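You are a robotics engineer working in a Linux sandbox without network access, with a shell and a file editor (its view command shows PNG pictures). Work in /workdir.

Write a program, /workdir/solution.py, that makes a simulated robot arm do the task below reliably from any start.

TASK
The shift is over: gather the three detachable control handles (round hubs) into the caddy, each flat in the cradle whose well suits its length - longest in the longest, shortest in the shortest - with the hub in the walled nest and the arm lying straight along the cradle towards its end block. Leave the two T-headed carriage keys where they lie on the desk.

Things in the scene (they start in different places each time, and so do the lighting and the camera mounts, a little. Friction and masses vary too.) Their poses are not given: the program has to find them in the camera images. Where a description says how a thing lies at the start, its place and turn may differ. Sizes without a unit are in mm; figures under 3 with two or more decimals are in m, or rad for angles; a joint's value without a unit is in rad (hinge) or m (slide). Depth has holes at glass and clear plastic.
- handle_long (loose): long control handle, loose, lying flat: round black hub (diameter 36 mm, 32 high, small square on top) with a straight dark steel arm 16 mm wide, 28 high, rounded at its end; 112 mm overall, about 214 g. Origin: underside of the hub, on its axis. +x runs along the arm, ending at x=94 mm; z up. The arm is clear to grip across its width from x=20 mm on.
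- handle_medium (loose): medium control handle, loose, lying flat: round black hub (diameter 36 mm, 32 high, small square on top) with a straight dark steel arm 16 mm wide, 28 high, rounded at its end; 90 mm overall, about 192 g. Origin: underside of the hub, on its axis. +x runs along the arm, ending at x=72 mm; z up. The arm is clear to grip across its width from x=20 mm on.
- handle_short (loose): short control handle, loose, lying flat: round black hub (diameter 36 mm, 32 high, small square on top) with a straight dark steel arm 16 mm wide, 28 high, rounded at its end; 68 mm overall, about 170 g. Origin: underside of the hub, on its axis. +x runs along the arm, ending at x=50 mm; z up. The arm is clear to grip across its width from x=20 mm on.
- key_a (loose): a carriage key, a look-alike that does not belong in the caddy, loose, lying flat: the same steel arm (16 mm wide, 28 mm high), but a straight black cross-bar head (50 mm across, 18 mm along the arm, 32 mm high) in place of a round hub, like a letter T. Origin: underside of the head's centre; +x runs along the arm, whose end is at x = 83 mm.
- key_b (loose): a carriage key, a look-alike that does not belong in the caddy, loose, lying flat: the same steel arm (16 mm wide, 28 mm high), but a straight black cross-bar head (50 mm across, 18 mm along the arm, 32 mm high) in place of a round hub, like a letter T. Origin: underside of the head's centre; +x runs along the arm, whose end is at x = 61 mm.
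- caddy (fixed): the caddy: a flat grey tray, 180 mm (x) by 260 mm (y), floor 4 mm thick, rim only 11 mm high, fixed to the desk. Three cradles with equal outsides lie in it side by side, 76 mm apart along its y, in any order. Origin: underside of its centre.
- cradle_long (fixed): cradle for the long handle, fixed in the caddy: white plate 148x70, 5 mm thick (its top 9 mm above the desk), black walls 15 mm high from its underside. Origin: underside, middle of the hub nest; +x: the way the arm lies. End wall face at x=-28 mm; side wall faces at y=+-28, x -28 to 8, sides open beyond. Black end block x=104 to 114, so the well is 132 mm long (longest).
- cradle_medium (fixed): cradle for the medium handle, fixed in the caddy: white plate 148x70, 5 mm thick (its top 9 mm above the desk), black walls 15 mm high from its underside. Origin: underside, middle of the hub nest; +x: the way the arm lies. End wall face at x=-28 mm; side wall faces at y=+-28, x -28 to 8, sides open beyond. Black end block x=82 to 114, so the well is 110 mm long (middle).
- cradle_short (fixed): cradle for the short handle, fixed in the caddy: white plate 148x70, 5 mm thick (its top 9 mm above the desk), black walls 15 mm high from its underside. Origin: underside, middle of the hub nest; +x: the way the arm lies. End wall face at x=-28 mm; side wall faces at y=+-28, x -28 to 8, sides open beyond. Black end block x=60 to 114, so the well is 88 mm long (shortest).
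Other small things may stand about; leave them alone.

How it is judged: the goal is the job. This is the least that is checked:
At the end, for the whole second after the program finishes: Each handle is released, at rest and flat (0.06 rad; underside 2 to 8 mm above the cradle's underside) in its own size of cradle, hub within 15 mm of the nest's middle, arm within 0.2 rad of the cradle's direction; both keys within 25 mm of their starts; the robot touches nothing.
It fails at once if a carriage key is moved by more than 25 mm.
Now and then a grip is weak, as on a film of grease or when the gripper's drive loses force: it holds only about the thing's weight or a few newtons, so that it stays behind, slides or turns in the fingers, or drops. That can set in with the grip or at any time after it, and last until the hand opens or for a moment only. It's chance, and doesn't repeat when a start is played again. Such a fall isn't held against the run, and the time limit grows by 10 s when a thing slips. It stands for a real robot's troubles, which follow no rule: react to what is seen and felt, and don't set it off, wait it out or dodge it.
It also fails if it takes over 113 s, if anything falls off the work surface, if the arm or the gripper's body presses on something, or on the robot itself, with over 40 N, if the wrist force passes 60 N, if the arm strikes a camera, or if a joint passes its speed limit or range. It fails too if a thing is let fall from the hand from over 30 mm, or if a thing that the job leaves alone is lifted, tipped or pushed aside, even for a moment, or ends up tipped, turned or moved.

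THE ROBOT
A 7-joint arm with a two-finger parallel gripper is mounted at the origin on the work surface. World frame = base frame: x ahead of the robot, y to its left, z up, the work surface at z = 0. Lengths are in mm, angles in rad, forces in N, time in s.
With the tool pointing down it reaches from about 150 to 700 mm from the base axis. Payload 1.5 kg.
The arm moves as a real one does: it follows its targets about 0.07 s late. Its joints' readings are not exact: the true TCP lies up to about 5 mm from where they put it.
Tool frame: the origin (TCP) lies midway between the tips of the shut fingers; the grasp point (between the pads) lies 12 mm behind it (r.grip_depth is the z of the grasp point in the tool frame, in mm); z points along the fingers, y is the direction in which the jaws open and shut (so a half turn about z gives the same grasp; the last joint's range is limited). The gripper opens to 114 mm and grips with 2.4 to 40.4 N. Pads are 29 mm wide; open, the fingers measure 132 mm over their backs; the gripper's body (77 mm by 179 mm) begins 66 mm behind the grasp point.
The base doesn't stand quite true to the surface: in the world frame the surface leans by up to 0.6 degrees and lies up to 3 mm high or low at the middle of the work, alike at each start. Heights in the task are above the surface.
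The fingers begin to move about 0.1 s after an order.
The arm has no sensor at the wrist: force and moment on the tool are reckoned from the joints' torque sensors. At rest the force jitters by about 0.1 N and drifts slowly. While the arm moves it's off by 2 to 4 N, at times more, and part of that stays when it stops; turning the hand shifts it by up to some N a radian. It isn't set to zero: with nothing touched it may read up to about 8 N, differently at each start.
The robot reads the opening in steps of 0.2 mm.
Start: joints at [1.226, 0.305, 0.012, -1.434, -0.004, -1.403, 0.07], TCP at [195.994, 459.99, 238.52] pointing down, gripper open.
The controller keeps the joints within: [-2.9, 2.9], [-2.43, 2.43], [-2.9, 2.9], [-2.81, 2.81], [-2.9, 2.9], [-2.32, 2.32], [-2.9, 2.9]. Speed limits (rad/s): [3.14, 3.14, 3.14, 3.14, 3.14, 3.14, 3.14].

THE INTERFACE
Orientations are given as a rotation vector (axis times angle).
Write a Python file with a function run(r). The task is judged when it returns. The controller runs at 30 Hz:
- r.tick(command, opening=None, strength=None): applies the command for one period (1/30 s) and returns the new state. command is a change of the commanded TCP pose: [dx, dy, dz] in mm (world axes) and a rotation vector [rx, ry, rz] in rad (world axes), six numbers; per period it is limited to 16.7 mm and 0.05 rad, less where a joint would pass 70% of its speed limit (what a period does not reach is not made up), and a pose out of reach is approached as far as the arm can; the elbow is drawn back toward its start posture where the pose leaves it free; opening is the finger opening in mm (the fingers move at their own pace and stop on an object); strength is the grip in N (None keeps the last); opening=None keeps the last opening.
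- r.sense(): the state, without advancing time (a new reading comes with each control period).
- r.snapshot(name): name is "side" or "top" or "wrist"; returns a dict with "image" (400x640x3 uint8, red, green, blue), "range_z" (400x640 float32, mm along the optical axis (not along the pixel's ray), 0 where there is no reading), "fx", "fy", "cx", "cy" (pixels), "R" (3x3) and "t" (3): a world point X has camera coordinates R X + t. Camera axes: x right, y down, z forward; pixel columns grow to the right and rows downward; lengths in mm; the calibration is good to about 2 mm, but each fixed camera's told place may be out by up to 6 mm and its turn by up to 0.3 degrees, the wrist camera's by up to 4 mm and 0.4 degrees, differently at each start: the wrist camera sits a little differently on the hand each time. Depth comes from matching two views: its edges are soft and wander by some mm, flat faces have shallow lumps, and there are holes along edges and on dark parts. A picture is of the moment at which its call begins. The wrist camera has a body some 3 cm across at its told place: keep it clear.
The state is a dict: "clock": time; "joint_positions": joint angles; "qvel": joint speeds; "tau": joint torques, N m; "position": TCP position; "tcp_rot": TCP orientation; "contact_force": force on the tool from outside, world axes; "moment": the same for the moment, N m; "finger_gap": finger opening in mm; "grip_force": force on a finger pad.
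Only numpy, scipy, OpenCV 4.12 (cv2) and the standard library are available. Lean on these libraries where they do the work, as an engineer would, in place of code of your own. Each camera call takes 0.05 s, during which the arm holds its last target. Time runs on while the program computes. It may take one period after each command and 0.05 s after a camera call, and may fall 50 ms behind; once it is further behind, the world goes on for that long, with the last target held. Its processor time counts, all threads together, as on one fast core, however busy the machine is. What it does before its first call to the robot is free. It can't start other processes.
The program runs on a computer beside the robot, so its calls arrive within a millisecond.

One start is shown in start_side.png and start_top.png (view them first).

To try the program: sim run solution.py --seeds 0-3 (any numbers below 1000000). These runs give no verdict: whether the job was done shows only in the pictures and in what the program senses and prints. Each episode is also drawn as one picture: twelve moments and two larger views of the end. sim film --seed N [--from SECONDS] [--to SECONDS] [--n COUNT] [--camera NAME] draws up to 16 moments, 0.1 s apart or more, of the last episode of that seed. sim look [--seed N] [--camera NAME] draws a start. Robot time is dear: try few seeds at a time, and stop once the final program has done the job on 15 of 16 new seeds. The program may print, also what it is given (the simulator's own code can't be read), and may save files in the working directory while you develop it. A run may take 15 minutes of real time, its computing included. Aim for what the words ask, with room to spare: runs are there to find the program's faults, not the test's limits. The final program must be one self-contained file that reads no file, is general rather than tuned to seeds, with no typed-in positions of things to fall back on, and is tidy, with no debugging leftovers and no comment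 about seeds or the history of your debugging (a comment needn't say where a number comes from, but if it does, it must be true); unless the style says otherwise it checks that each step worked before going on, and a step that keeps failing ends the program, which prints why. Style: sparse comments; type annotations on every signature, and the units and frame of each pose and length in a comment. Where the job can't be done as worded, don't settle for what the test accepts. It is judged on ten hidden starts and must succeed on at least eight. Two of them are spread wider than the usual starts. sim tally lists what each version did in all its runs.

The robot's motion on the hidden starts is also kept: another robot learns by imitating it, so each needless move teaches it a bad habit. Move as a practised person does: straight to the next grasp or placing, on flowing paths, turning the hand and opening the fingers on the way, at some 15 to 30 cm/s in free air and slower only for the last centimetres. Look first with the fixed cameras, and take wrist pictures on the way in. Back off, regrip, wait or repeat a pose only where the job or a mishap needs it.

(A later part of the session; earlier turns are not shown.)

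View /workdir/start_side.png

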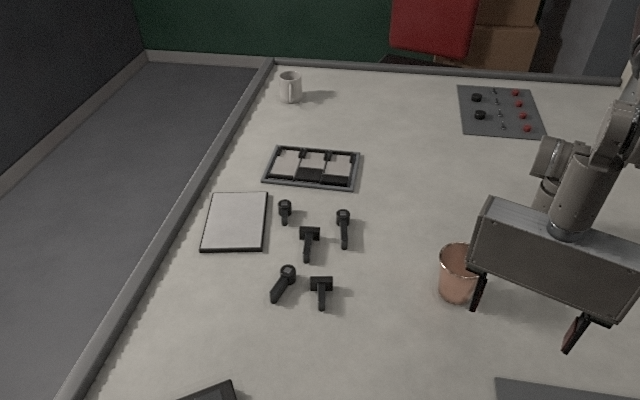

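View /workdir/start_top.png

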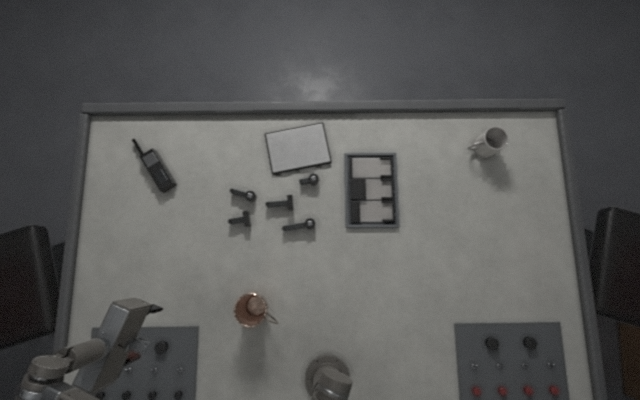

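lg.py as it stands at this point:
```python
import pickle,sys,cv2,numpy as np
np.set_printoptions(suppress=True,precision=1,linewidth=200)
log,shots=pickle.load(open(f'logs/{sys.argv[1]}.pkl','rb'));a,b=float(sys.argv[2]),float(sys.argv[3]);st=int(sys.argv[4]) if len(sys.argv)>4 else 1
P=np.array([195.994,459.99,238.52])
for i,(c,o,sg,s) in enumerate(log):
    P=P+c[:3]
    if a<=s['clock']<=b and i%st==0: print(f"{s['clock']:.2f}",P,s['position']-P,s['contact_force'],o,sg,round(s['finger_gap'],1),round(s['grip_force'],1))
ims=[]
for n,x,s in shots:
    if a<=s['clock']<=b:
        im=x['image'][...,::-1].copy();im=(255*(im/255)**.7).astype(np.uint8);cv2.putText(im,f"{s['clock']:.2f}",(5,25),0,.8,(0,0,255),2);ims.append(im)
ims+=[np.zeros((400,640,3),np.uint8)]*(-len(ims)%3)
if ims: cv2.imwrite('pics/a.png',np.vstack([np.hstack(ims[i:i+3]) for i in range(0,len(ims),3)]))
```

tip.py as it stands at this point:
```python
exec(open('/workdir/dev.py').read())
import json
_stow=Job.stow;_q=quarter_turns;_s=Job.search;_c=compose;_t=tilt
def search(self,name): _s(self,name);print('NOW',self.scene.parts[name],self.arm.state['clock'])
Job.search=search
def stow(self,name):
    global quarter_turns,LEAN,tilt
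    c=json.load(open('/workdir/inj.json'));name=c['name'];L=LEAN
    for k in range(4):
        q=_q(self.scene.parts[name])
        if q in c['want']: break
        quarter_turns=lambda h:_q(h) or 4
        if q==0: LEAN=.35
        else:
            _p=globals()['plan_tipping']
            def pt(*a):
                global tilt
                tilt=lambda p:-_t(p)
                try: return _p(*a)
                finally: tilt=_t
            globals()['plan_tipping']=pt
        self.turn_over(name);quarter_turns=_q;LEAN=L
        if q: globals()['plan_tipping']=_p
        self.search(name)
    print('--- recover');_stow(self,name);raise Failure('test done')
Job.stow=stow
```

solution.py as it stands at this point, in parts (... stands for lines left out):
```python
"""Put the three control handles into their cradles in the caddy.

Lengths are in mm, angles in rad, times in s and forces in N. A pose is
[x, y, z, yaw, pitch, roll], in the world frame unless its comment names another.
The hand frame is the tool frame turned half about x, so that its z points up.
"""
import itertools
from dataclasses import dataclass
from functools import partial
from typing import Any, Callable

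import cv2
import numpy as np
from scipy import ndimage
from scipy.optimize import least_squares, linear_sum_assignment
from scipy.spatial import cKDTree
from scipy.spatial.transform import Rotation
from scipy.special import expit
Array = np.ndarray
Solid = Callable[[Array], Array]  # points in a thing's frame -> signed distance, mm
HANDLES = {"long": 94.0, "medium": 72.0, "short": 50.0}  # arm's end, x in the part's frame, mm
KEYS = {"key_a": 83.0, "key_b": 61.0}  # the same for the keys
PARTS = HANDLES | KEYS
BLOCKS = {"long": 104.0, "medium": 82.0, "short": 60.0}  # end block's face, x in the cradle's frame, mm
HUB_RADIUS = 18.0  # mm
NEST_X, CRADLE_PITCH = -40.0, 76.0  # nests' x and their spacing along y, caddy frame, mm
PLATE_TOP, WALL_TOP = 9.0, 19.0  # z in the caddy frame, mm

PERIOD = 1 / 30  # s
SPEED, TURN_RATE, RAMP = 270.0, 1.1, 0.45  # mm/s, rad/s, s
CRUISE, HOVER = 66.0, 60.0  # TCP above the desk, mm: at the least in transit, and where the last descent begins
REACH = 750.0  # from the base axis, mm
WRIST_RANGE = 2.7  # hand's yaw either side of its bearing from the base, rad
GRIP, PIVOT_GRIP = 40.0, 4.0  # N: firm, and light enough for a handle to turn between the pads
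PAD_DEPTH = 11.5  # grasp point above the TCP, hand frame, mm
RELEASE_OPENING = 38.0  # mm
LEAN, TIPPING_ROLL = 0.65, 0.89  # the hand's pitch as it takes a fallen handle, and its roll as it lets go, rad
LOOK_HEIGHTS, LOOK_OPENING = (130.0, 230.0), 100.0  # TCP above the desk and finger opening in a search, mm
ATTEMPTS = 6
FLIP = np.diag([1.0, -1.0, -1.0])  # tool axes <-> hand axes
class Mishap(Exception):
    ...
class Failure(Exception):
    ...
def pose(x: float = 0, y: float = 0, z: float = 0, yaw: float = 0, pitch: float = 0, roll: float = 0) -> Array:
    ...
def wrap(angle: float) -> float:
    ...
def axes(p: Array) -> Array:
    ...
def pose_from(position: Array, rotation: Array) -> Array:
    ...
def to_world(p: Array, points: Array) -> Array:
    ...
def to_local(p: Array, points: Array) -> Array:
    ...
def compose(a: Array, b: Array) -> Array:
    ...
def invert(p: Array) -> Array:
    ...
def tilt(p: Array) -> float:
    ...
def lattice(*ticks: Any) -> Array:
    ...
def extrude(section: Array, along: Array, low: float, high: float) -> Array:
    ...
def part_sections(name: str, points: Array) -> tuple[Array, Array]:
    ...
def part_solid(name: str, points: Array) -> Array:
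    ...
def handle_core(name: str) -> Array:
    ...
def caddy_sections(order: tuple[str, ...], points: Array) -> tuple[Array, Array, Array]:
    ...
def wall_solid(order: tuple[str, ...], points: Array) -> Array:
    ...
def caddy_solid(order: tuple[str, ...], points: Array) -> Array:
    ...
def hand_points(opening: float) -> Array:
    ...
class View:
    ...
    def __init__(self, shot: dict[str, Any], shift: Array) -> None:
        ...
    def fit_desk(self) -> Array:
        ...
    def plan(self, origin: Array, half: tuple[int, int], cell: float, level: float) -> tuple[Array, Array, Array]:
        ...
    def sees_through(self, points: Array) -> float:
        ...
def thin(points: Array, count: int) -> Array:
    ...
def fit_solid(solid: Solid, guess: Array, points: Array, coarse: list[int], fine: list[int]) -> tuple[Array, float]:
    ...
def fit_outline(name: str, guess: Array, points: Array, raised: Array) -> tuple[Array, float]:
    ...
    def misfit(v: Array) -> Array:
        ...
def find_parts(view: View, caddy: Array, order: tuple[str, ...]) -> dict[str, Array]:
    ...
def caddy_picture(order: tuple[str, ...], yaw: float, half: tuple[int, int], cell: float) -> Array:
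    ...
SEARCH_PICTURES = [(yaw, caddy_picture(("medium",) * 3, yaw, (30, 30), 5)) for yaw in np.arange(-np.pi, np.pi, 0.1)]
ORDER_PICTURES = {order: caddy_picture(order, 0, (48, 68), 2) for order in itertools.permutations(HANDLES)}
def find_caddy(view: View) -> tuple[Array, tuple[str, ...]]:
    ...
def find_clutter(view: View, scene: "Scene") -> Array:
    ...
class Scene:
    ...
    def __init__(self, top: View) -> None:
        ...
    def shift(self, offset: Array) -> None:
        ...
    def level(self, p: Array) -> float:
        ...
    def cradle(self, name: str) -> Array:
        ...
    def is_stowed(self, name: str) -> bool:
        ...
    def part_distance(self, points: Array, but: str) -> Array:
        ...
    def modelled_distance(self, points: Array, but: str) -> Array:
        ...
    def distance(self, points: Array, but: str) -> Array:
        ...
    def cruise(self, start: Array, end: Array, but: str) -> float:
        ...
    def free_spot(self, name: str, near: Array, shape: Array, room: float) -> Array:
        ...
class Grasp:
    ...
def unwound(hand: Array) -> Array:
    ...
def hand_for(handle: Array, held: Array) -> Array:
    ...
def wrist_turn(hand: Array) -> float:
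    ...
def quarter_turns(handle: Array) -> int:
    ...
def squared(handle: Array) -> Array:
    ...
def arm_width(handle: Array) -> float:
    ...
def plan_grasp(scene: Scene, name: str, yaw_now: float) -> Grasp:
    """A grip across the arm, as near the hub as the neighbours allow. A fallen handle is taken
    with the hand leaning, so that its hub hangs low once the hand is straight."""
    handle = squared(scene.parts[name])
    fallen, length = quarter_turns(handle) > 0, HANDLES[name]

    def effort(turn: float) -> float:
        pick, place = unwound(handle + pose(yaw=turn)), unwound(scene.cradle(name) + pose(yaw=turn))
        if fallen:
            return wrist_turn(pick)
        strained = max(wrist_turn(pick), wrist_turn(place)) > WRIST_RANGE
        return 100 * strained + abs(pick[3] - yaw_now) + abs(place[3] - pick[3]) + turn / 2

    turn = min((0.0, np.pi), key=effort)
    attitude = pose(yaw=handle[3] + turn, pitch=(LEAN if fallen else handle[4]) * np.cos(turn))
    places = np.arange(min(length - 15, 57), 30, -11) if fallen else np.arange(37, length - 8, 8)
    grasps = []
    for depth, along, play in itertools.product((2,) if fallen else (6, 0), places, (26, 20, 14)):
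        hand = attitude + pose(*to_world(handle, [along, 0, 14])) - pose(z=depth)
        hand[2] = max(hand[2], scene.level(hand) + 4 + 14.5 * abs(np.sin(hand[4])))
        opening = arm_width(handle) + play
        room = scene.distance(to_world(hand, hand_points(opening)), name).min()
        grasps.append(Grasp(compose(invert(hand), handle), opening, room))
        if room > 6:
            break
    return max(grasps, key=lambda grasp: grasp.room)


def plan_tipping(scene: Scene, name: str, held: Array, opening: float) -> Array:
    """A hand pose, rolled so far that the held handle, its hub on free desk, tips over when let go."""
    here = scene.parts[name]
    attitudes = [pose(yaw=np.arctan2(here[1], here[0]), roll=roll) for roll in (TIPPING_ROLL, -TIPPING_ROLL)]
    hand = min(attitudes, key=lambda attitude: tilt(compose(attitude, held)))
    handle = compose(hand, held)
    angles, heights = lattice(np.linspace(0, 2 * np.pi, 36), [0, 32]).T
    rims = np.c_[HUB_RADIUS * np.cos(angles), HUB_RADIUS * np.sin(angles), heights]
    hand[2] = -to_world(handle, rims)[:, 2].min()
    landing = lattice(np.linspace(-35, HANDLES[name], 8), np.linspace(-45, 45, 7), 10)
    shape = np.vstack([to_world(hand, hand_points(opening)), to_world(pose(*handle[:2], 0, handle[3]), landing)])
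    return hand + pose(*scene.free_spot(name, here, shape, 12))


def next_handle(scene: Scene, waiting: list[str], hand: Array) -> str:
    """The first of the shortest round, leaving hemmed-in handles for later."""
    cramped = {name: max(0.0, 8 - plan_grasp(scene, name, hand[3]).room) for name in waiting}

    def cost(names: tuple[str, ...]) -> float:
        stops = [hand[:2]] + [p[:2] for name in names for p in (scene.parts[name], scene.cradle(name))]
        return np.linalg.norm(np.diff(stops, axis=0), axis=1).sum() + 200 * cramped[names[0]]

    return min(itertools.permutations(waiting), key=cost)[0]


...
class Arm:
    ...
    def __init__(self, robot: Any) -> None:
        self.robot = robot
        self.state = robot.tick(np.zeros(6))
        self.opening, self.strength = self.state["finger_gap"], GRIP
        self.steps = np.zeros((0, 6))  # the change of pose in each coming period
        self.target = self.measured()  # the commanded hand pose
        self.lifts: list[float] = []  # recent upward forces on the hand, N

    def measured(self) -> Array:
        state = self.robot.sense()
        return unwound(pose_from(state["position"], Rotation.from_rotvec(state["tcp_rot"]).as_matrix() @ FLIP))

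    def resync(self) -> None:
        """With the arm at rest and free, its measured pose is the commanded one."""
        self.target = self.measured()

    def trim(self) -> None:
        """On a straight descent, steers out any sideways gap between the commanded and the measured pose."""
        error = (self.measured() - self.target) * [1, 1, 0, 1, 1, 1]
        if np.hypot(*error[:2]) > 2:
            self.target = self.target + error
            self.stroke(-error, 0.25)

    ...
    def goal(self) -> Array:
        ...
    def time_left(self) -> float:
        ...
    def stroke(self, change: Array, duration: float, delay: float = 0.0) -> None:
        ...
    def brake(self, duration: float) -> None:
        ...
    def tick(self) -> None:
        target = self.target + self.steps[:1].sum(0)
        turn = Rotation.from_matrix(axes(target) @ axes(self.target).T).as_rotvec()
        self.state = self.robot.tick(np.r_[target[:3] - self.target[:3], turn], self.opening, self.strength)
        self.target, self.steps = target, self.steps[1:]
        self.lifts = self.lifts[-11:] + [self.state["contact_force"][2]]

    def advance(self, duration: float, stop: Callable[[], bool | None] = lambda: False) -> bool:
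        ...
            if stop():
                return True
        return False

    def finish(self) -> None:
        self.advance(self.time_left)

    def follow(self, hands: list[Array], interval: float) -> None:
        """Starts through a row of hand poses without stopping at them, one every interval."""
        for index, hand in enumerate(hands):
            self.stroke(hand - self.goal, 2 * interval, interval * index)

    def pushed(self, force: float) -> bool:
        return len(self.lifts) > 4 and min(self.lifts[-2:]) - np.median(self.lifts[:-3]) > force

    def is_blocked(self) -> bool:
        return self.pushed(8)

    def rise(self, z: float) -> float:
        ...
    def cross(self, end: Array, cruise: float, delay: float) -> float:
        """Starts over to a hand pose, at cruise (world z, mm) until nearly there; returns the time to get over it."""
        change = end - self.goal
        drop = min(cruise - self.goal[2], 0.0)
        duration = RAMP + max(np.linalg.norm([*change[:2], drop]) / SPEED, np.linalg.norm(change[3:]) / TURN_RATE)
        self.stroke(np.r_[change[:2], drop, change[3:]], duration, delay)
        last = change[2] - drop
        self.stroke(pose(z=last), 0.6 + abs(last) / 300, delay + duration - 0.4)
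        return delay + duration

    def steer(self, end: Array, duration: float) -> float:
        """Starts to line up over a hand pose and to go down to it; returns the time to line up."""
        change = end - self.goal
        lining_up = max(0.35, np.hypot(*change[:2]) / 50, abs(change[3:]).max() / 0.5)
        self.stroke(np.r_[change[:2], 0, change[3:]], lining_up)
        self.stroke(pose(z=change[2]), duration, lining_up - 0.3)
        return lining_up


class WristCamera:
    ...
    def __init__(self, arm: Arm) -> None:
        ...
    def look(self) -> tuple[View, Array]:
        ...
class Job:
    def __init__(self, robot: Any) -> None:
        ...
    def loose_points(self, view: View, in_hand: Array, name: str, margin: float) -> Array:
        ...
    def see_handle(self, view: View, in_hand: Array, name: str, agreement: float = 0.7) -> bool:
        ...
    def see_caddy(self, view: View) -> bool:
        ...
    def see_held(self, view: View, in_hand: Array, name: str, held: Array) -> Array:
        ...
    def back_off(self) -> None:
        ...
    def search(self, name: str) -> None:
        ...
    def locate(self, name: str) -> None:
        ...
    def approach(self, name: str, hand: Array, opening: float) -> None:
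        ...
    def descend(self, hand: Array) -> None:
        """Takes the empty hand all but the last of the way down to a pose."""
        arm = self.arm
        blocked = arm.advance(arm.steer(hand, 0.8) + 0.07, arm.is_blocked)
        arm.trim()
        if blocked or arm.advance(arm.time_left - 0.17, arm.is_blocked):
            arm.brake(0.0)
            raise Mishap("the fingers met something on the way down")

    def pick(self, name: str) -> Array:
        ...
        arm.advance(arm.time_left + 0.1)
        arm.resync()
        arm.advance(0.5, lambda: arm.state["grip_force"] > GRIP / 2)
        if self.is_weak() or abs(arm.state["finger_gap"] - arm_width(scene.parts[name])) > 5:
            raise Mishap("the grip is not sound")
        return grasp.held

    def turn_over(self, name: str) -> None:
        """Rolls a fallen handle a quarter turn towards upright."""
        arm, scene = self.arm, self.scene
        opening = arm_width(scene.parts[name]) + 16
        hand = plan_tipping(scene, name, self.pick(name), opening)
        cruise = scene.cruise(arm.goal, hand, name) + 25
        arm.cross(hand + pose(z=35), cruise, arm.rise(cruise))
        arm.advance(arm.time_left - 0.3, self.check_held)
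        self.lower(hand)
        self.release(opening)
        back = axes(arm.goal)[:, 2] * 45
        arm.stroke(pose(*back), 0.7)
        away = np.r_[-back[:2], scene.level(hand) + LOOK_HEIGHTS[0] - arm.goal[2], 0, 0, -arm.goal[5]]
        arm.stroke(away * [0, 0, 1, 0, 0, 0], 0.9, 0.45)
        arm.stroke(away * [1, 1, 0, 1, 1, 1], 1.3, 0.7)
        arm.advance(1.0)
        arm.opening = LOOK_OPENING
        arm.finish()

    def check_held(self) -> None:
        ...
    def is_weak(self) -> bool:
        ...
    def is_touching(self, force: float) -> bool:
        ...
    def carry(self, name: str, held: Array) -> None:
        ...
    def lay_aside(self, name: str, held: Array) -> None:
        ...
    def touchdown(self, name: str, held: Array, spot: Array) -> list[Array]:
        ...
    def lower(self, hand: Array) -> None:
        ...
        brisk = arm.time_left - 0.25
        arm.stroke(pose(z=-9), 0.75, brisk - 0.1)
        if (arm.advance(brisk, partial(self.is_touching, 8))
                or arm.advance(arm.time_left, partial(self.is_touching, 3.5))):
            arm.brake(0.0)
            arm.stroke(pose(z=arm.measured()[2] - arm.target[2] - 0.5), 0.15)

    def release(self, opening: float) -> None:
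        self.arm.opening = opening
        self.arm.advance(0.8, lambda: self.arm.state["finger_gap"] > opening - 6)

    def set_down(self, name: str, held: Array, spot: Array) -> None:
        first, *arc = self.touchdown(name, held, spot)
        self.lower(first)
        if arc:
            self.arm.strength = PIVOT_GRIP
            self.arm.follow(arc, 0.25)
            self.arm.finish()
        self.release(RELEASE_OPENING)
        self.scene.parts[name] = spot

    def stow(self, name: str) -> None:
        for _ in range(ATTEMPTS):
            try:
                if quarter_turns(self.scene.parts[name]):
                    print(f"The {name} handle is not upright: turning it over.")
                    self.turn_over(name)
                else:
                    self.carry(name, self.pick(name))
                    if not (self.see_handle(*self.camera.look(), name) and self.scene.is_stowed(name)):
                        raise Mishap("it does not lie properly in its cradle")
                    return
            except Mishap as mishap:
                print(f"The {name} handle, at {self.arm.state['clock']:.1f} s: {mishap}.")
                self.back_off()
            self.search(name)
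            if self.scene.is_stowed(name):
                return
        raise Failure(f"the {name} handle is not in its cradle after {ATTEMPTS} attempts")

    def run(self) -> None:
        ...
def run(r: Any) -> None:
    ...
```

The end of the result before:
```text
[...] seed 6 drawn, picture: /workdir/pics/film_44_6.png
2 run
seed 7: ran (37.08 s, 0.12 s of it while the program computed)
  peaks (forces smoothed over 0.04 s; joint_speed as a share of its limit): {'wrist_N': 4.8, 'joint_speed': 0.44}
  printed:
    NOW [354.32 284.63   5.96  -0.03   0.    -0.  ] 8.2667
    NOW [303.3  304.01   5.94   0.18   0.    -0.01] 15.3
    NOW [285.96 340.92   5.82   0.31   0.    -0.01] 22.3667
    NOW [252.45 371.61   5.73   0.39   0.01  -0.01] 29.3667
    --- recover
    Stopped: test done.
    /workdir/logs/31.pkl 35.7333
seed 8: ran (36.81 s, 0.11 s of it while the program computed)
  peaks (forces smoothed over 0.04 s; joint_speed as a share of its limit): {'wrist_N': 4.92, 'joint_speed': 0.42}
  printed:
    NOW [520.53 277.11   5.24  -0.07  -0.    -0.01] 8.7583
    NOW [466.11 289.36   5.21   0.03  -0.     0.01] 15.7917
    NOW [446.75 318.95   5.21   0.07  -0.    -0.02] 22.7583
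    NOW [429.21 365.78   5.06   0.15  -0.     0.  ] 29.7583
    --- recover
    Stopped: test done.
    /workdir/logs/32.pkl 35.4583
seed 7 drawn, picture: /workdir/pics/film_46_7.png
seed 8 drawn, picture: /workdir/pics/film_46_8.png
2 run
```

```bash
cd /workdir; python3 lg.py 29 7.6 13.5 3; python3 - <<'E'
import pickle,numpy as np
np.set_printoptions(suppress=True,precision=2,linewidth=200)
log,_=pickle.load(open('logs/29.pkl','rb'))
for l in log[::6]:
    if 7.5<l[3]['clock']<17: print(round(l[3]['clock'],1),l[3]['joint_positions'],l[3]['qvel'])
E
```

View /workdir/pics/a.png

```text
7.69 [512.  340.2 138. ] [ -5.4   8.8 -16.2] [0.6 4.5 0.6] 100.0 40.0 99.9 0.0
7.90 [511.9 340.2 137.6] [ -0.6   0.7 -16.1] [0.3 2.  1.1] 54.0 40.0 99.9 0.0
8.00 [511.5 340.5 135.3] [ -1.1  -4.3 -15.7] [1.8 0.8 0.8] 54.0 40.0 93.1 0.0
8.10 [510.4 341.3 129.8] [ -0.8  -4.4 -13.9] [-0.7  1.3  2.1] 54.0 40.0 82.3 0.0
8.20 [508.8 342.4 121.7] [  0.1  -2.6 -11.8] [-1.1  2.   1.9] 54.0 40.0 71.1 0.0
8.30 [507.  343.6 112.4] [ -0.3  -0.5 -11.5] [-0.   2.3 -2.2] 54.0 40.0 59.7 0.0
8.40 [505.1 344.9 103.2] [  0.2  -0.3 -11.9] [-0.2  1.3 -0.3] 54.0 40.0 54.8 0.0
8.50 [503.3 346.1  94.1] [  0.    0.8 -12.3] [ 0.2  1.  -0.8] 54.0 40.0 54.1 0.0
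8.60 [501.9 347.1  86. ] [ -0.1   1.6 -13.7] [-0.6  2.  -1.4] 54.0 40.0 54.0 0.0
8.70 [501.  347.7  79.2] [  0.7   0.2 -15.6] [ 0.3  1.2 -1.2] 54.0 40.0 54.0 0.0
8.85 [501.1 348.1  73.6] [  0.9  -2.2 -16.4] [-2.  -0.7  0.4] 54.0 40.0 54.0 0.0
8.95 [502.6 349.   67.5] [ -0.1  -1.6 -15.7] [-0.7  2.8 -1.7] 54.0 40.0 54.0 0.0
9.05 [503.4 349.5  58.9] [ -0.   -0.7 -13.7] [-0.1  1.1 -2.5] 54.0 40.0 54.0 0.0
9.15 [503.4 349.5  48. ] [  0.3   0.4 -11.1] [-1.6 -0.4 -0.4] 54.0 40.0 54.0 0.0
9.25 [503.4 349.5  36.3] [ -0.2   1.6 -11.4] [-0.4 -0.4 -1. ] 54.0 40.0 54.0 0.0
9.35 [503.4 349.5  26.8] [ -0.2   1.7 -12.1] [-0.6 -0.4 -2.3] 54.0 40.0 54.0 0.0
9.45 [503.4 349.5  21.5] [ -0.5   1.4 -11.6] [ 3.2  2.3 10.8] 0.0 40.0 54.0 6.8
9.55 [503.4 349.5  20.2] [ -0.6   1.4 -10.3] [ 5.7  3.6 16.3] 0.0 40.0 52.8 8.2
9.65 [503.4 349.5  20.2] [ -2.3   2.5 -10.3] [ 5.3  4.5 17.4] 0.0 40.0 43.7 10.0
9.75 [503.4 349.5  20.2] [ -2.5   0.9 -10.2] [ 2.9  1.2 15.4] 0.0 40.0 32.8 9.0
9.85 [503.4 349.5  20.2] [ -2.7   0.6 -10.2] [ 1.7  2.4 15.6] 0.0 40.0 27.9 39.7
9.95 [503.4 349.5  23.9] [ -2.7   0.7 -13.9] [ 2.1  2.8 14.6] 0.0 40.0 27.9 39.8
10.05 [503.4 349.5  37.5] [ -3.2  -0.  -26.9] [-3.   1.6  2.6] 0.0 40.0 28.0 6.4
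10.15 [503.4 349.5  60.2] [ -2.3  -0.2 -39.1] [-2.  -0.5 -3.4] 0.0 40.0 27.7 4.0
10.25 [503.1 349.5  84.4] [ -0.3  -2.  -39.1] [ 0.  -1.3 -0.5] 0.0 40.0 8.5 0.0
10.35 [502.4 349.4 100.6] [  0.   -1.2 -39.9] [-1.2 -0.6 -1.8] 38.0 40.0 1.0 0.0
10.45 [502.2 349.4 104.9] [ -0.2  -0.5 -29.9] [-0.8  0.8 -1.4] 38.0 40.0 8.0 0.0
10.60 [502.4 349.2 104.3] [ -1.7   1.1 -26.9] [-0.9  0.7 -1.9] 54.0 40.0 24.4 0.0
10.70 [503.  348.2 100.9] [ -3.6   3.1 -24.1] [-3.   1.  -0.3] 54.0 40.0 35.7 0.0
10.80 [504.1 346.6  94.4] [ -3.6   3.5 -20.9] [-0.4  1.4 -1.4] 54.0 40.0 46.9 0.0
10.95 [505.  345.3  87.2] [ -0.2  -1.5 -22.3] [-3.   1.3 -2.9] 54.0 40.0 53.6 0.0
11.05 [505.3 344.8  81.3] [  1.1  -2.7 -20.5] [-0.3 -0.3 -2.4] 54.0 40.0 54.0 0.0
11.15 [505.4 344.7  74.5] [ -0.   -1.5 -19.3] [ 0.1  1.1 -2.3] 54.0 40.0 54.0 0.0
11.25 [505.4 344.7  65.2] [ -0.   -1.  -16.9] [ 0.4  0.5 -1.1] 54.0 40.0 54.0 0.0
11.35 [505.4 344.7  53.8] [  0.8  -0.6 -12.7] [-0.  -1.2 -0.8] 54.0 40.0 54.0 0.0
11.45 [504.5 345.6  42.6] [  1.6  -0.6 -11.7] [-0.1  1.1 -1.1] 54.0 40.0 54.0 0.0
11.55 [502.3 347.7  34.5] [  2.   -1.8 -15.3] [-1.   0.3 -3.2] 54.0 40.0 54.0 0.0
11.65 [501.9 348.   30.8] [  0.4  -0.9 -19.7] [-1.1 -0.5 -1.7] 0.0 40.0 54.0 0.0
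11.75 [501.9 348.   30.2] [ -0.   -1.7 -19.9] [2.2 0.8 7. ] 0.0 40.0 50.2 4.0
11.85 [501.9 348.   30.2] [ -0.9  -1.7 -19.8] [1.  0.9 5. ] 0.0 40.0 39.9 3.5
11.95 [501.9 348.   30.2] [ -1.7  -1.3 -19.8] [-0.6 -0.4  3.9] 0.0 40.0 28.9 3.5
12.05 [501.9 348.   30.7] [ -1.7  -1.4 -20.3] [-0.9  0.1  4.3] 0.0 40.0 27.7 40.0
12.15 [501.9 348.   37.2] [ -1.6  -1.2 -26.6] [-2.6 -0.9 -0.9] 0.0 40.0 27.7 39.9
12.25 [501.9 348.   54.2] [ -1.8  -0.6 -39.8] [-0.8  0.1 -4.9] 0.0 40.0 27.7 39.9
12.35 [501.9 348.   78.3] [ -2.4  -1.4 -46.9] [-1.1 -0.4 -3. ] 0.0 40.0 27.7 39.9
12.45 [501.4 348.  100.8] [ -1.   -1.9 -45.4] [-0.9 -0.2 -2. ] 0.0 40.0 27.7 39.9
12.55 [499.8 348.2 114.3] [  0.5  -1.7 -38.8] [ 0.3 -0.2 -3.7] 0.0 40.0 27.7 39.9
12.65 [497.2 348.4 118. ] [  2.   -1.5 -30.5] [-0.2  0.3 -4.3] 0.0 40.0 27.7 39.9
12.75 [493.9 348.8 118. ] [  1.1   0.3 -27.8] [-0.1 -0.7 -3.9] 0.0 40.0 27.7 39.9
12.85 [490.6 349.1 118. ] [ -0.7   2.2 -27.7] [-0.5  0.8 -3.3] 0.0 40.0 27.7 39.9
12.95 [487.2 349.4 118. ] [ -2.5   4.2 -28. ] [ 0.8 -0.9 -2.3] 0.0 40.0 27.7 39.9
13.05 [483.9 349.7 118. ] [ -4.2   5.8 -28.3] [ 1.7 -0.4 -4.4] 0.0 40.0 27.7 39.9
13.15 [480.6 350.  118. ] [ -5.3   6.6 -28.8] [ 2.5  1.6 -1.6] 0.0 40.0 27.7 39.9
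13.25 [477.2 350.3 118. ] [ -5.4   6.  -29.1] [ 1.6  0.  -0.8] 0.0 40.0 27.7 39.9
13.35 [473.9 350.7 118. ] [ -5.8   5.8 -29.5] [ 0.6  0.6 -0.3] 0.0 40.0 27.7 39.9
13.45 [470.8 351.  117.9] [ -6.4   5.6 -29.8] [ 2.1  0.4 -1.7] 0.0 40.0 27.7 39.9
7.7 [ 0.54  0.61  0.19 -1.28 -0.11 -1.26  0.12] [ 0.07 -0.   -0.11 -0.01 -0.09  0.    0.03]
8.0 [ 0.54  0.62  0.18 -1.27 -0.12 -1.28  0.12] [ 0.03  0.19 -0.03  0.24  0.   -0.44  0.02]
8.2 [ 0.55  0.71  0.18 -1.14 -0.12 -1.43  0.15] [ 0.04  0.73  0.09  1.03  0.   -1.18  0.22]
8.4 [ 0.55  0.89  0.21 -0.89 -0.12 -1.7   0.2 ] [-0.01  1.02  0.21  1.47 -0.   -1.48  0.27]
8.6 [ 0.55  1.11  0.27 -0.56 -0.12 -2.01  0.25] [ 0.02  1.1   0.34  1.74 -0.11 -1.47  0.24]
8.8 [ 0.56  1.29  0.34 -0.26 -0.16 -2.23  0.28] [ 0.07  0.37  0.21  0.72 -0.17 -0.41  0.03]
9.1 [ 0.57  1.34  0.37 -0.18 -0.2  -2.27  0.29] [-0.    0.12  0.09  0.03 -0.07  0.04  0.04]
9.2 [ 0.56  1.35  0.37 -0.23 -0.19 -2.22  0.29] [-0.04 -0.01 -0.04 -0.3   0.04  0.27  0.  ]
9.4 [ 0.55  1.35  0.37 -0.27 -0.18 -2.18  0.29] [-0.01  0.03 -0.   -0.03  0.03  0.01  0.02]
9.7 [ 0.56  1.35  0.37 -0.27 -0.18 -2.18  0.29] [-0.   -0.01  0.02 -0.01  0.16  0.02  0.3 ]
9.8 [ 0.56  1.35  0.37 -0.27 -0.18 -2.18  0.29] [ 0.01  0.   -0.    0.   -0.02  0.    0.01]
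10.1 [ 0.56  1.35  0.37 -0.27 -0.19 -2.19  0.29] [ 0.01  0.01  0.05  0.12 -0.07  0.09 -0.26]
10.2 [ 0.56  1.35  0.45 -0.17 -0.27 -2.29  0.3 ] [-0.07 -0.17  1.56  0.24 -1.59 -0.49  0.14]
10.4 [ 0.54  1.28  0.64 -0.21 -0.45 -2.31  0.33] [-0.04 -0.18  0.4  -0.17 -0.35 -0.03  0.08]
10.7 [ 0.54  1.27  0.66 -0.24 -0.45 -2.31  0.34] [-0.13 -0.07 -0.   -0.22  0.21  0.16  0.2 ]
10.9 [ 0.48  1.26  0.65 -0.32 -0.38 -2.24  0.41] [-0.15 -0.03 -0.34 -0.16  0.24  0.14  0.05]
11.2 [ 0.46  1.25  0.65 -0.36 -0.35 -2.21  0.43] [-0.05 -0.   -0.03 -0.2   0.06  0.18  0.09]
11.3 [ 0.45  1.25  0.63 -0.4  -0.35 -2.16  0.44] [-0.01  0.01 -0.14 -0.16  0.1   0.23  0.01]
11.6 [ 0.45  1.27  0.61 -0.43 -0.32 -2.12  0.43] [ 0.01  0.1  -0.13 -0.1   0.13  0.16 -0.03]
11.8 [ 0.46  1.28  0.58 -0.43 -0.3  -2.11  0.43] [ 0.   -0.   -0.12  0.    0.11 -0.03 -0.04]
11.9 [ 0.46  1.28  0.56 -0.43 -0.28 -2.11  0.43] [ 0.02  0.   -0.06  0.01  0.03 -0.01 -0.03]
12.2 [ 0.46  1.28  0.55 -0.43 -0.27 -2.11  0.43] [ 0.02  0.01 -0.03  0.04  0.02 -0.02 -0.02]
12.3 [ 0.48  1.27  0.56 -0.38 -0.27 -2.16  0.43] [ 0.09 -0.1   0.07  0.44 -0.03 -0.55  0.02]
12.6 [ 0.5   1.24  0.56 -0.33 -0.3  -2.24  0.42] [ 0.16 -0.38 -0.18 -0.26 -0.19  0.11 -0.14]
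12.8 [ 0.54  1.12  0.47 -0.52 -0.34 -2.11  0.38] [ 0.35 -0.67 -0.55 -1.34 -0.19  0.97 -0.16]
12.9 [ 0.64  1.    0.37 -0.77 -0.41 -1.92  0.37] [ 0.54 -0.54 -0.52 -1.17 -0.43  0.91  0.1 ]
13.2 [ 0.75  0.9   0.27 -0.99 -0.51 -1.75  0.42] [ 0.61 -0.38 -0.5  -1.02 -0.53  0.8   0.41]
13.3 [ 0.88  0.85  0.17 -1.18 -0.62 -1.6   0.53] [ 0.68 -0.2  -0.49 -0.88 -0.59  0.65  0.68]
13.6 [ 1.01  0.83  0.08 -1.33 -0.73 -1.5   0.68] [ 0.53  0.01 -0.38 -0.54 -0.44  0.37  0.65]
13.8 [ 1.08  0.83  0.03 -1.39 -0.78 -1.45  0.76] [ 0.14  0.1  -0.16 -0.12 -0.09  0.16  0.17]
13.9 [ 1.09  0.85 -0.   -1.4  -0.78 -1.42  0.78] [ 0.02  0.09 -0.11 -0.01 -0.    0.1   0.03]
14.2 [ 1.09  0.88 -0.02 -1.4  -0.78 -1.4   0.79] [ 0.05  0.14 -0.08 -0.02  0.04  0.15  0.08]
14.3 [ 1.1   0.9  -0.04 -1.41 -0.77 -1.37  0.8 ] [ 0.06  0.1  -0.08 -0.01  0.03  0.1   0.04]
14.6 [ 1.12  0.92 -0.05 -1.41 -0.77 -1.36  0.8 ] [ 0.04  0.04 -0.07  0.    0.04  0.06  0.  ]
14.8 [ 1.12  0.92 -0.07 -1.41 -0.76 -1.35  0.8 ] [ 0.04  0.02 -0.06  0.    0.03  0.02 -0.03]
14.9 [ 1.13  0.93 -0.08 -1.41 -0.75 -1.35  0.8 ] [ 0.04  0.02 -0.07  0.02  0.01 -0.   -0.04]
15.2 [ 1.14  0.93 -0.09 -1.4  -0.74 -1.34  0.79] [ 0.03  0.01 -0.05  0.02  0.05  0.02 -0.02]
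15.3 [ 1.15  0.93 -0.1  -1.39 -0.73 -1.36  0.78] [ 0.11  0.   -0.01  0.15  0.09 -0.18 -0.07]
15.6 [ 1.18  0.93 -0.1  -1.35 -0.71 -1.4   0.77] [ 0.14 -0.04 -0.    0.18  0.08 -0.21 -0.07]
15.8 [ 1.2   0.92 -0.1  -1.33 -0.7  -1.43  0.75] [ 0.01 -0.07 -0.06  0.04  0.04 -0.1  -0.09]
15.9 [ 1.19  0.88 -0.11 -1.32 -0.68 -1.45  0.72] [-0.05 -0.31  0.01  0.03  0.14 -0.06 -0.29]
16.1 [ 1.15  0.79 -0.1  -1.32 -0.62 -1.43  0.63] [-0.39 -0.6   0.14 -0.02  0.48  0.23 -0.56]
16.4 [ 1.05  0.68 -0.06 -1.33 -0.51 -1.37  0.51] [-0.6  -0.46  0.22 -0.1   0.69  0.37 -0.64]
16.6 [ 0.92  0.6  -0.02 -1.35 -0.35 -1.3   0.37] [-0.71 -0.3   0.25 -0.08  0.81  0.31 -0.76]
16.8 [ 0.77  0.55  0.04 -1.36 -0.19 -1.25  0.21] [-0.76 -0.15  0.26 -0.    0.81  0.13 -0.77]
16.9 [ 0.66  0.54  0.07 -1.36 -0.07 -1.24  0.1 ] [-0.24 -0.01  0.1  -0.01  0.3  -0.01 -0.28]
```

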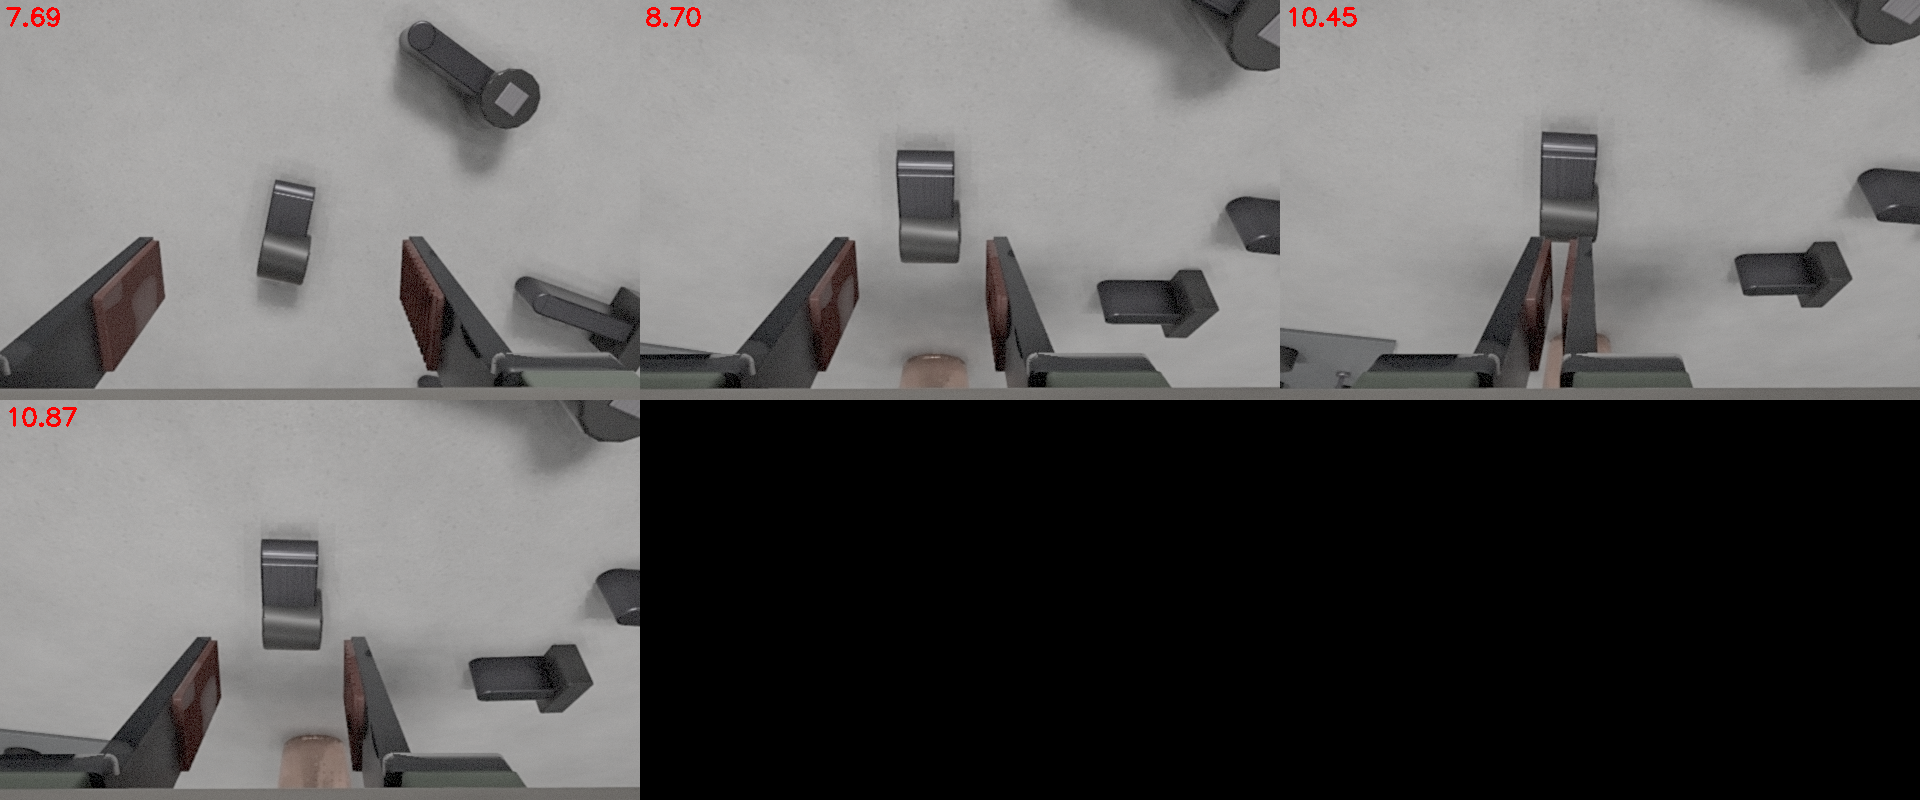

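```bash
cd /workdir; python3 - <<'E'
s=open('solution.py').read()
def rep(a,b):
    global s
    assert s.count(a)==1,(a,s.count(a));s=s.replace(a,b)
def sect(a,b,new):
    global s
    i=s.index(a);j=s.index(b,i);s=s[:i]+new+s[j:]
rep("REACH = 750.0  # from the base axis, mm","REACH = 750.0  # of the wrist from the base axis, mm\nHAND_LENGTH = 320.0  # from the TCP to the wrist, mm")
rep("4.0  # N: firm","3.0  # N: firm")
sect("    def trim(self","    @property",'''    def trim(self, least: float) -> None:
        """Steers out what the arm has not followed, if that is more than least, mm; height has 3 mm more leeway."""
        error = self.measured() - self.past[0]
        error[2] *= abs(error[2]) > least + 3
        if np.linalg.norm(error[:3]) > least:
            self.target = self.target + error
            self.past.extend([past + error for past in self.past])
            self.stroke(-error, 0.25 + np.linalg.norm(error[:3]) / 100)

''')
rep('''        self.lifts: list[float] = []  # recent upward forces on the hand, N''','''        self.past = deque([self.target] * 3, 3)  # the arm follows two periods late, so it is at the first of these
        self.lifts: list[float] = []  # recent upward forces on the hand, N''')
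rep("import itertools\n","import itertools\nfrom collections import deque\n")
rep('''        self.target = self.measured()

''','''        self.target = self.measured()
        self.past.extend([self.target] * 3)

''')
rep('''self.steps[1:]
''','''self.steps[1:]
        self.past.append(target)
''')
rep("        arm.trim()\n","        arm.trim(2)\n")
rep('''        change = end - self.goal
        lining_up''','''        self.trim(10)
        change = end - self.goal
        lining_up''')
rep('''A fallen handle is taken
    with''','''A handle on its side is taken
    with''')
rep("    fallen, length = quarter_turns(handle) > 0, HANDLES[name]","    on_side, length = quarter_turns(handle) % 2 == 1, HANDLES[name]")
rep("        if fallen:\n","        if quarter_turns(handle):\n")
sect("    attitude = pose(yaw=handle[3] + turn","    grasps = []",'''    attitude = pose(yaw=handle[3] + turn, pitch=handle[4] * np.cos(turn))
    for lean in np.linspace(LEAN, 0, 8) if on_side else ():
        attitude[4] = lean * np.cos(turn)
        if np.linalg.norm(to_world(handle, [37, 0, 0])[:2] + HAND_LENGTH * axes(attitude)[:2, 2]) < REACH:
            break
    places = np.arange(min(length - 15, 57), 30, -11) if on_side else np.arange(37, length - 8, 8)
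''')
rep("(2,) if fallen else","(2,) if on_side else")
sect("    attitudes = [pose(yaw","    landing = lattice(np.linspace(-35",'''    angles, heights = lattice(np.linspace(0, 2 * np.pi, 36), [0, 32]).T
    rims = np.c_[HUB_RADIUS * np.cos(angles), HUB_RADIUS * np.sin(angles), heights]
    for roll in TIPPING_ROLL - np.arange(0, 0.2, 0.02):
        attitudes = [pose(yaw=np.arctan2(here[1], here[0]), roll=side * roll) for side in (1, -1)]
        hand = min(attitudes, key=lambda attitude: tilt(compose(attitude, held)))
        handle = compose(hand, held)
        hand[2] = -to_world(handle, rims)[:, 2].min()
        if to_world(hand, hand_points(opening))[:, 2].min() > 6:
            break
''')
rep('''def next_handle''','''def plan_somersault(scene: Scene, name: str, held: Array) -> list[Array]:
    """Hand poses that put a handle, held on its back, down on free desk and swing it over its hub, end over end."""
    here, length = scene.parts[name], HANDLES[name]
    turn = held[3]  # 0 or pi
    strip = lattice(np.linspace(-length - 80, length + 10, 16), 0, 12)
    base = pose(*scene.free_spot(name, here, to_world(pose(yaw=here[3]), strip), 40), here[3])  # under the hub
    along, _, below = to_local(held, [0, 0, PAD_DEPTH])
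    hands = []
    for angle in np.linspace(0, 2.8, 10):
        edge = 32.0 if angle > np.pi / 2 else 0.0  # the hub's edge it turns on, by its height at the outset, mm
        pads = to_world(pose(-HUB_RADIUS - edge, pitch=-angle), [along + HUB_RADIUS, 0, 32 - below - edge])
        hands.append(unwound(pose(*to_world(base, pads - [0, 0, PAD_DEPTH + 2 * np.sin(angle)]), here[3] + turn)))
    return hands


def next_handle''')
rep('''    def turn_over(self, name: str) -> None:
        """Rolls a fallen handle a quarter turn towards upright."""
        arm, scene = self.arm, self.scene
        opening = arm_width(scene.parts[name]) + 16
        hand = plan_tipping(scene, name, self.pick(name), opening)
        cruise = scene.cruise(arm.goal, hand, name) + 25
        arm.cross(hand + pose(z=35), cruise, arm.rise(cruise))
        arm.advance(arm.time_left - 0.3, self.check_held)
        self.lower(hand)
''','''    def bring_down(self, name: str, hand: Array) -> None:
        """Carries a fallen handle over to a hand pose and lowers it until it touches."""
        arm = self.arm
        cruise = self.scene.cruise(arm.goal, hand, name) + 25
        arm.cross(hand + pose(z=40), cruise, arm.rise(cruise))
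        arm.advance(arm.time_left - 0.1, self.check_held)
        arm.trim(4)
        self.lower(hand)

    def right_from_back(self, name: str) -> None:
        first, *arc = plan_somersault(self.scene, name, self.pick(name))
        self.bring_down(name, first)
        self.pivot(arc)
        self.release(RELEASE_OPENING + 10)

    def right_from_side(self, name: str) -> None:
        arm, scene = self.arm, self.scene
        opening = arm_width(scene.parts[name]) + 16
        hand = plan_tipping(scene, name, self.pick(name), opening)
        self.bring_down(name, hand)
''')
rep('''        if arc:
            self.arm.strength = PIVOT_GRIP
            self.arm.follow(arc, 0.25)
            self.arm.finish()
''','''        if arc:
            self.pivot(arc)
''')
rep('''    def release(self''','''    def pivot(self, hands: list[Array]) -> None:
        """Leads the lightly held handle through a row of hand poses, while its hub stays put."""
        self.arm.strength = PIVOT_GRIP
        for index, hand in enumerate(hands):
            self.arm.stroke(hand - self.arm.goal, 0.5, 0.25 * index)
        self.arm.advance(self.arm.time_left, self.check_held)

    def release(self''')
sect("    def follow(self","    def pushed","")
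rep('''                if quarter_turns(self.scene.parts[name]):
                    print(f"The {name} handle is not upright: turning it over.")
                    self.turn_over(name)
''','''                if quarter_turns(self.scene.parts[name]) == 2:
                    print(f"The {name} handle lies on its back: turning it over.")
                    self.right_from_back(name)
                elif quarter_turns(self.scene.parts[name]):
                    print(f"The {name} handle lies on its side: tipping it upright.")
                    self.right_from_side(name)
''')
open('solution.py','w').write(s)
E
cat > tip.py <<'E'
exec(open('/workdir/dev.py').read())
import json
_stow=Job.stow;_s=Job.search
def search(self,name): _s(self,name);print('NOW',self.scene.parts[name],self.arm.state['clock'])
Job.search=search
def stow(self,name):
    g=np.random.default_rng(int.from_bytes(os.urandom(4)));name=str(g.choice(json.load(open('/workdir/inj.json'))['name']));print(name)
    held=self.pick(name)
    fake=compose(held,pose(z=32,roll=np.pi))
    first,*arc=plan_somersault(self.scene,name,fake);self.bring_down(name,first);self.pivot(arc);self.release(48);self.search(name)
    print('--- recover');_stow(self,name);raise Failure('test done')
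Job.stow=stow
E
echo '{"name":["short","long","medium"]}' > inj.json; sim run tip.py --seeds 5-7 | grep -v '   fit'
```

```text
seed 5: ran (15.13 s, 0.12 s of it while the program computed)
  peaks (forces smoothed over 0.04 s; joint_speed as a share of its limit): {'wrist_N': 19.04, 'joint_speed': 0.34}
  printed:
    medium
    NOW [379.7   73.44   3.04   1.9    0.     0.  ] 9.5167
    --- recover
    Stopped: test done.
    /workdir/logs/34.pkl 13.7833
seed 6: ran (16.22 s, 0.12 s of it while the program computed)
  peaks (forces smoothed over 0.04 s; joint_speed as a share of its limit): {'wrist_N': 5.63, 'joint_speed': 0.24}
  printed:
    medium
    NOW [498.84 209.14   8.03   1.62   0.01   0.01] 9.5
    --- recover
    Stopped: test done.
    /workdir/logs/35.pkl 14.8667
seed 7: ran (15.18 s, 0.12 s of it while the program computed)
  peaks (forces smoothed over 0.04 s; joint_speed as a share of its limit): {'wrist_N': 8.31, 'joint_speed': 0.27}
  printed:
    long
    NOW [363.73  58.13   6.58   1.4    0.01   0.01] 8.8
    --- recover
    Stopped: test done.
    /workdir/logs/33.pkl 13.8333
seed 5 drawn, picture: /workdir/pics/film_49_5.png
seed 6 drawn, picture: /workdir/pics/film_49_6.png
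seed 7 drawn, picture: /workdir/pics/film_49_7.png
3 run
```

```bash
cd /workdir; python3 lg.py 35 5.3 8.8 3; sim film --seed 6 --from 5.4 --to 8.6 --n 16 --camera wrist
```

View /workdir/pics/part_6_6.png

```text
5.30 [492.7 377.2  46.7] [1.9 0.3 5.3] [-5.3  4.5 -1. ] 0.0 40.0 15.8 39.8
5.40 [492.7 377.2  37.5] [ 1.1 -0.1  6.7] [-3.9  5.2 -1. ] 0.0 40.0 15.8 39.8
5.50 [492.7 377.2  28.2] [ 0.5 -0.1  6. ] [-4.7  3.8  0. ] 0.0 40.0 15.8 39.8
5.60 [492.7 377.2  21. ] [ 0.1 -0.1  4.1] [-2.5  4.5 -1.4] 0.0 40.0 15.8 39.8
5.70 [492.7 377.2  16.8] [-0.2 -0.1  2.1] [-3.2  5.  -2. ] 0.0 40.0 15.8 39.8
5.80 [492.7 377.2  14.2] [0.  0.1 3.1] [-5.6  5.5  6. ] 0.0 40.0 15.8 39.8
5.90 [492.7 377.1  15.3] [-0.   0.3  1.3] [-4.1  4.7  5.8] 0.0 3.0 16.0 3.0
6.00 [492.7 375.6  19.6] [-0.1  1.8 -2.9] [-3.5  5.3  3.4] 0.0 3.0 16.0 3.0
6.10 [492.9 372.4  24.8] [-1.5  4.1 -7.6] [-4.2  5.2 -1.3] 0.0 3.0 16.0 3.0
6.20 [493.1 368.9  29.9] [-5.   2.9 -8.3] [-4.   4.  -1.6] 0.0 3.0 16.0 3.0
6.30 [493.3 364.7  34.4] [-1.6  4.5 -6.2] [-3.6  5.1 -2.1] 0.0 3.0 16.0 3.0
6.40 [493.6 359.3  39.2] [-1.   4.4 -4.7] [-6.5  2.9 -3.4] 0.0 3.0 16.0 3.0
6.50 [493.9 353.1  43.6] [-0.5  4.5 -3.7] [-4.1  4.4 -2.9] 0.0 3.0 16.0 3.0
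6.60 [494.3 346.4  47. ] [ 0.1  4.6 -2.2] [-2.1  4.7 -2. ] 0.0 3.0 16.0 3.0
6.70 [494.6 339.2  49.7] [ 0.1  4.6 -1.6] [-1.6  3.5 -1.9] 0.0 3.0 16.0 3.0
6.80 [495.  331.6  51.2] [-0.3  4.6 -0.8] [-3.5  5.9 -2.3] 0.0 3.0 16.0 3.0
6.90 [495.4 324.7  52. ] [-0.1  3.9 -0.3] [-3.5  3.9 -1.8] 0.0 3.0 16.0 3.0
7.00 [495.7 318.3  51.8] [0.4 3.1 0.3] [-5.1  4.2 -1. ] 0.0 3.0 16.0 3.0
7.10 [496.1 311.4  50.7] [0.8 2.8 0.9] [-4.2  3.8 -1.1] 0.0 3.0 16.0 3.0
7.20 [496.4 304.8  49.7] [0.7 2.4 0.6] [-4.1  3.1 -0.7] 0.0 3.0 16.0 3.0
7.30 [496.8 298.4  49.6] [ 0.1  3.2 -0.2] [-3.8  5.9 -0.8] 0.0 3.0 16.0 3.0
7.40 [497.1 291.4  50. ] [-0.2  4.4 -0.3] [-3.2  4.3 -2. ] 0.0 3.0 16.0 3.0
7.50 [497.5 283.8  49.6] [-0.5  5.5  0.4] [-4.2  3.8 -1.4] 0.0 3.0 16.0 3.0
7.60 [497.9 276.6  48.3] [-0.7  5.7  1.1] [-3.5  4.6 -1.2] 0.0 3.0 16.0 3.0
7.70 [498.3 269.5  46.2] [-0.6  5.4  1.6] [-3.4  6.8 -0.2] 0.0 3.0 16.0 3.0
7.80 [498.6 262.8  43. ] [-0.3  4.6  2.2] [-4.   4.2 -1.9] 0.0 3.0 16.0 3.0
7.90 [498.9 257.   39.6] [0.1 3.1 2.2] [-3.9  3.4 -1.1] 0.0 3.0 16.0 3.0
8.00 [499.2 252.3  35.8] [0.5 1.5 2.8] [-2.9  3.5 -1.1] 0.0 3.0 16.0 3.0
8.10 [499.4 247.8  31. ] [0.4 2.6 4.5] [-4.8  4.5 -0.2] 0.0 3.0 16.0 3.0
8.20 [499.6 244.   26.9] [0.8 2.5 5.5] [-4.3  4.3 -0.7] 0.0 3.0 16.0 3.0
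8.30 [499.7 242.8  25.6] [0.8 0.4 3.5] [-3.5  5.1 -3.3] 0.0 3.0 16.0 3.0
8.40 [499.7 242.8  25.5] [-0.  -0.3  2. ] [-4.3  5.  -1.7] 48 3.0 16.0 3.0
8.50 [499.7 242.8  25.5] [ 0.2 -0.2  1.8] [-3.5  5.   0.9] 48 3.0 19.9 0.6
8.60 [499.7 242.8  25.5] [ 0.2 -0.2  1.2] [-3.8  5.4  1.5] 48 3.0 30.0 0.0
8.70 [499.7 242.8  25.5] [ 0.2 -0.3  0.7] [-3.8  6.1  1.1] 48 3.0 41.2 0.0
8.80 [499.7 242.8  26. ] [ 0.2 -0.3 -0.1] [-4.2  5.6  1.1] 48 3.0 47.1 0.0
picture: /workdir/pics/part_6_6.png
```

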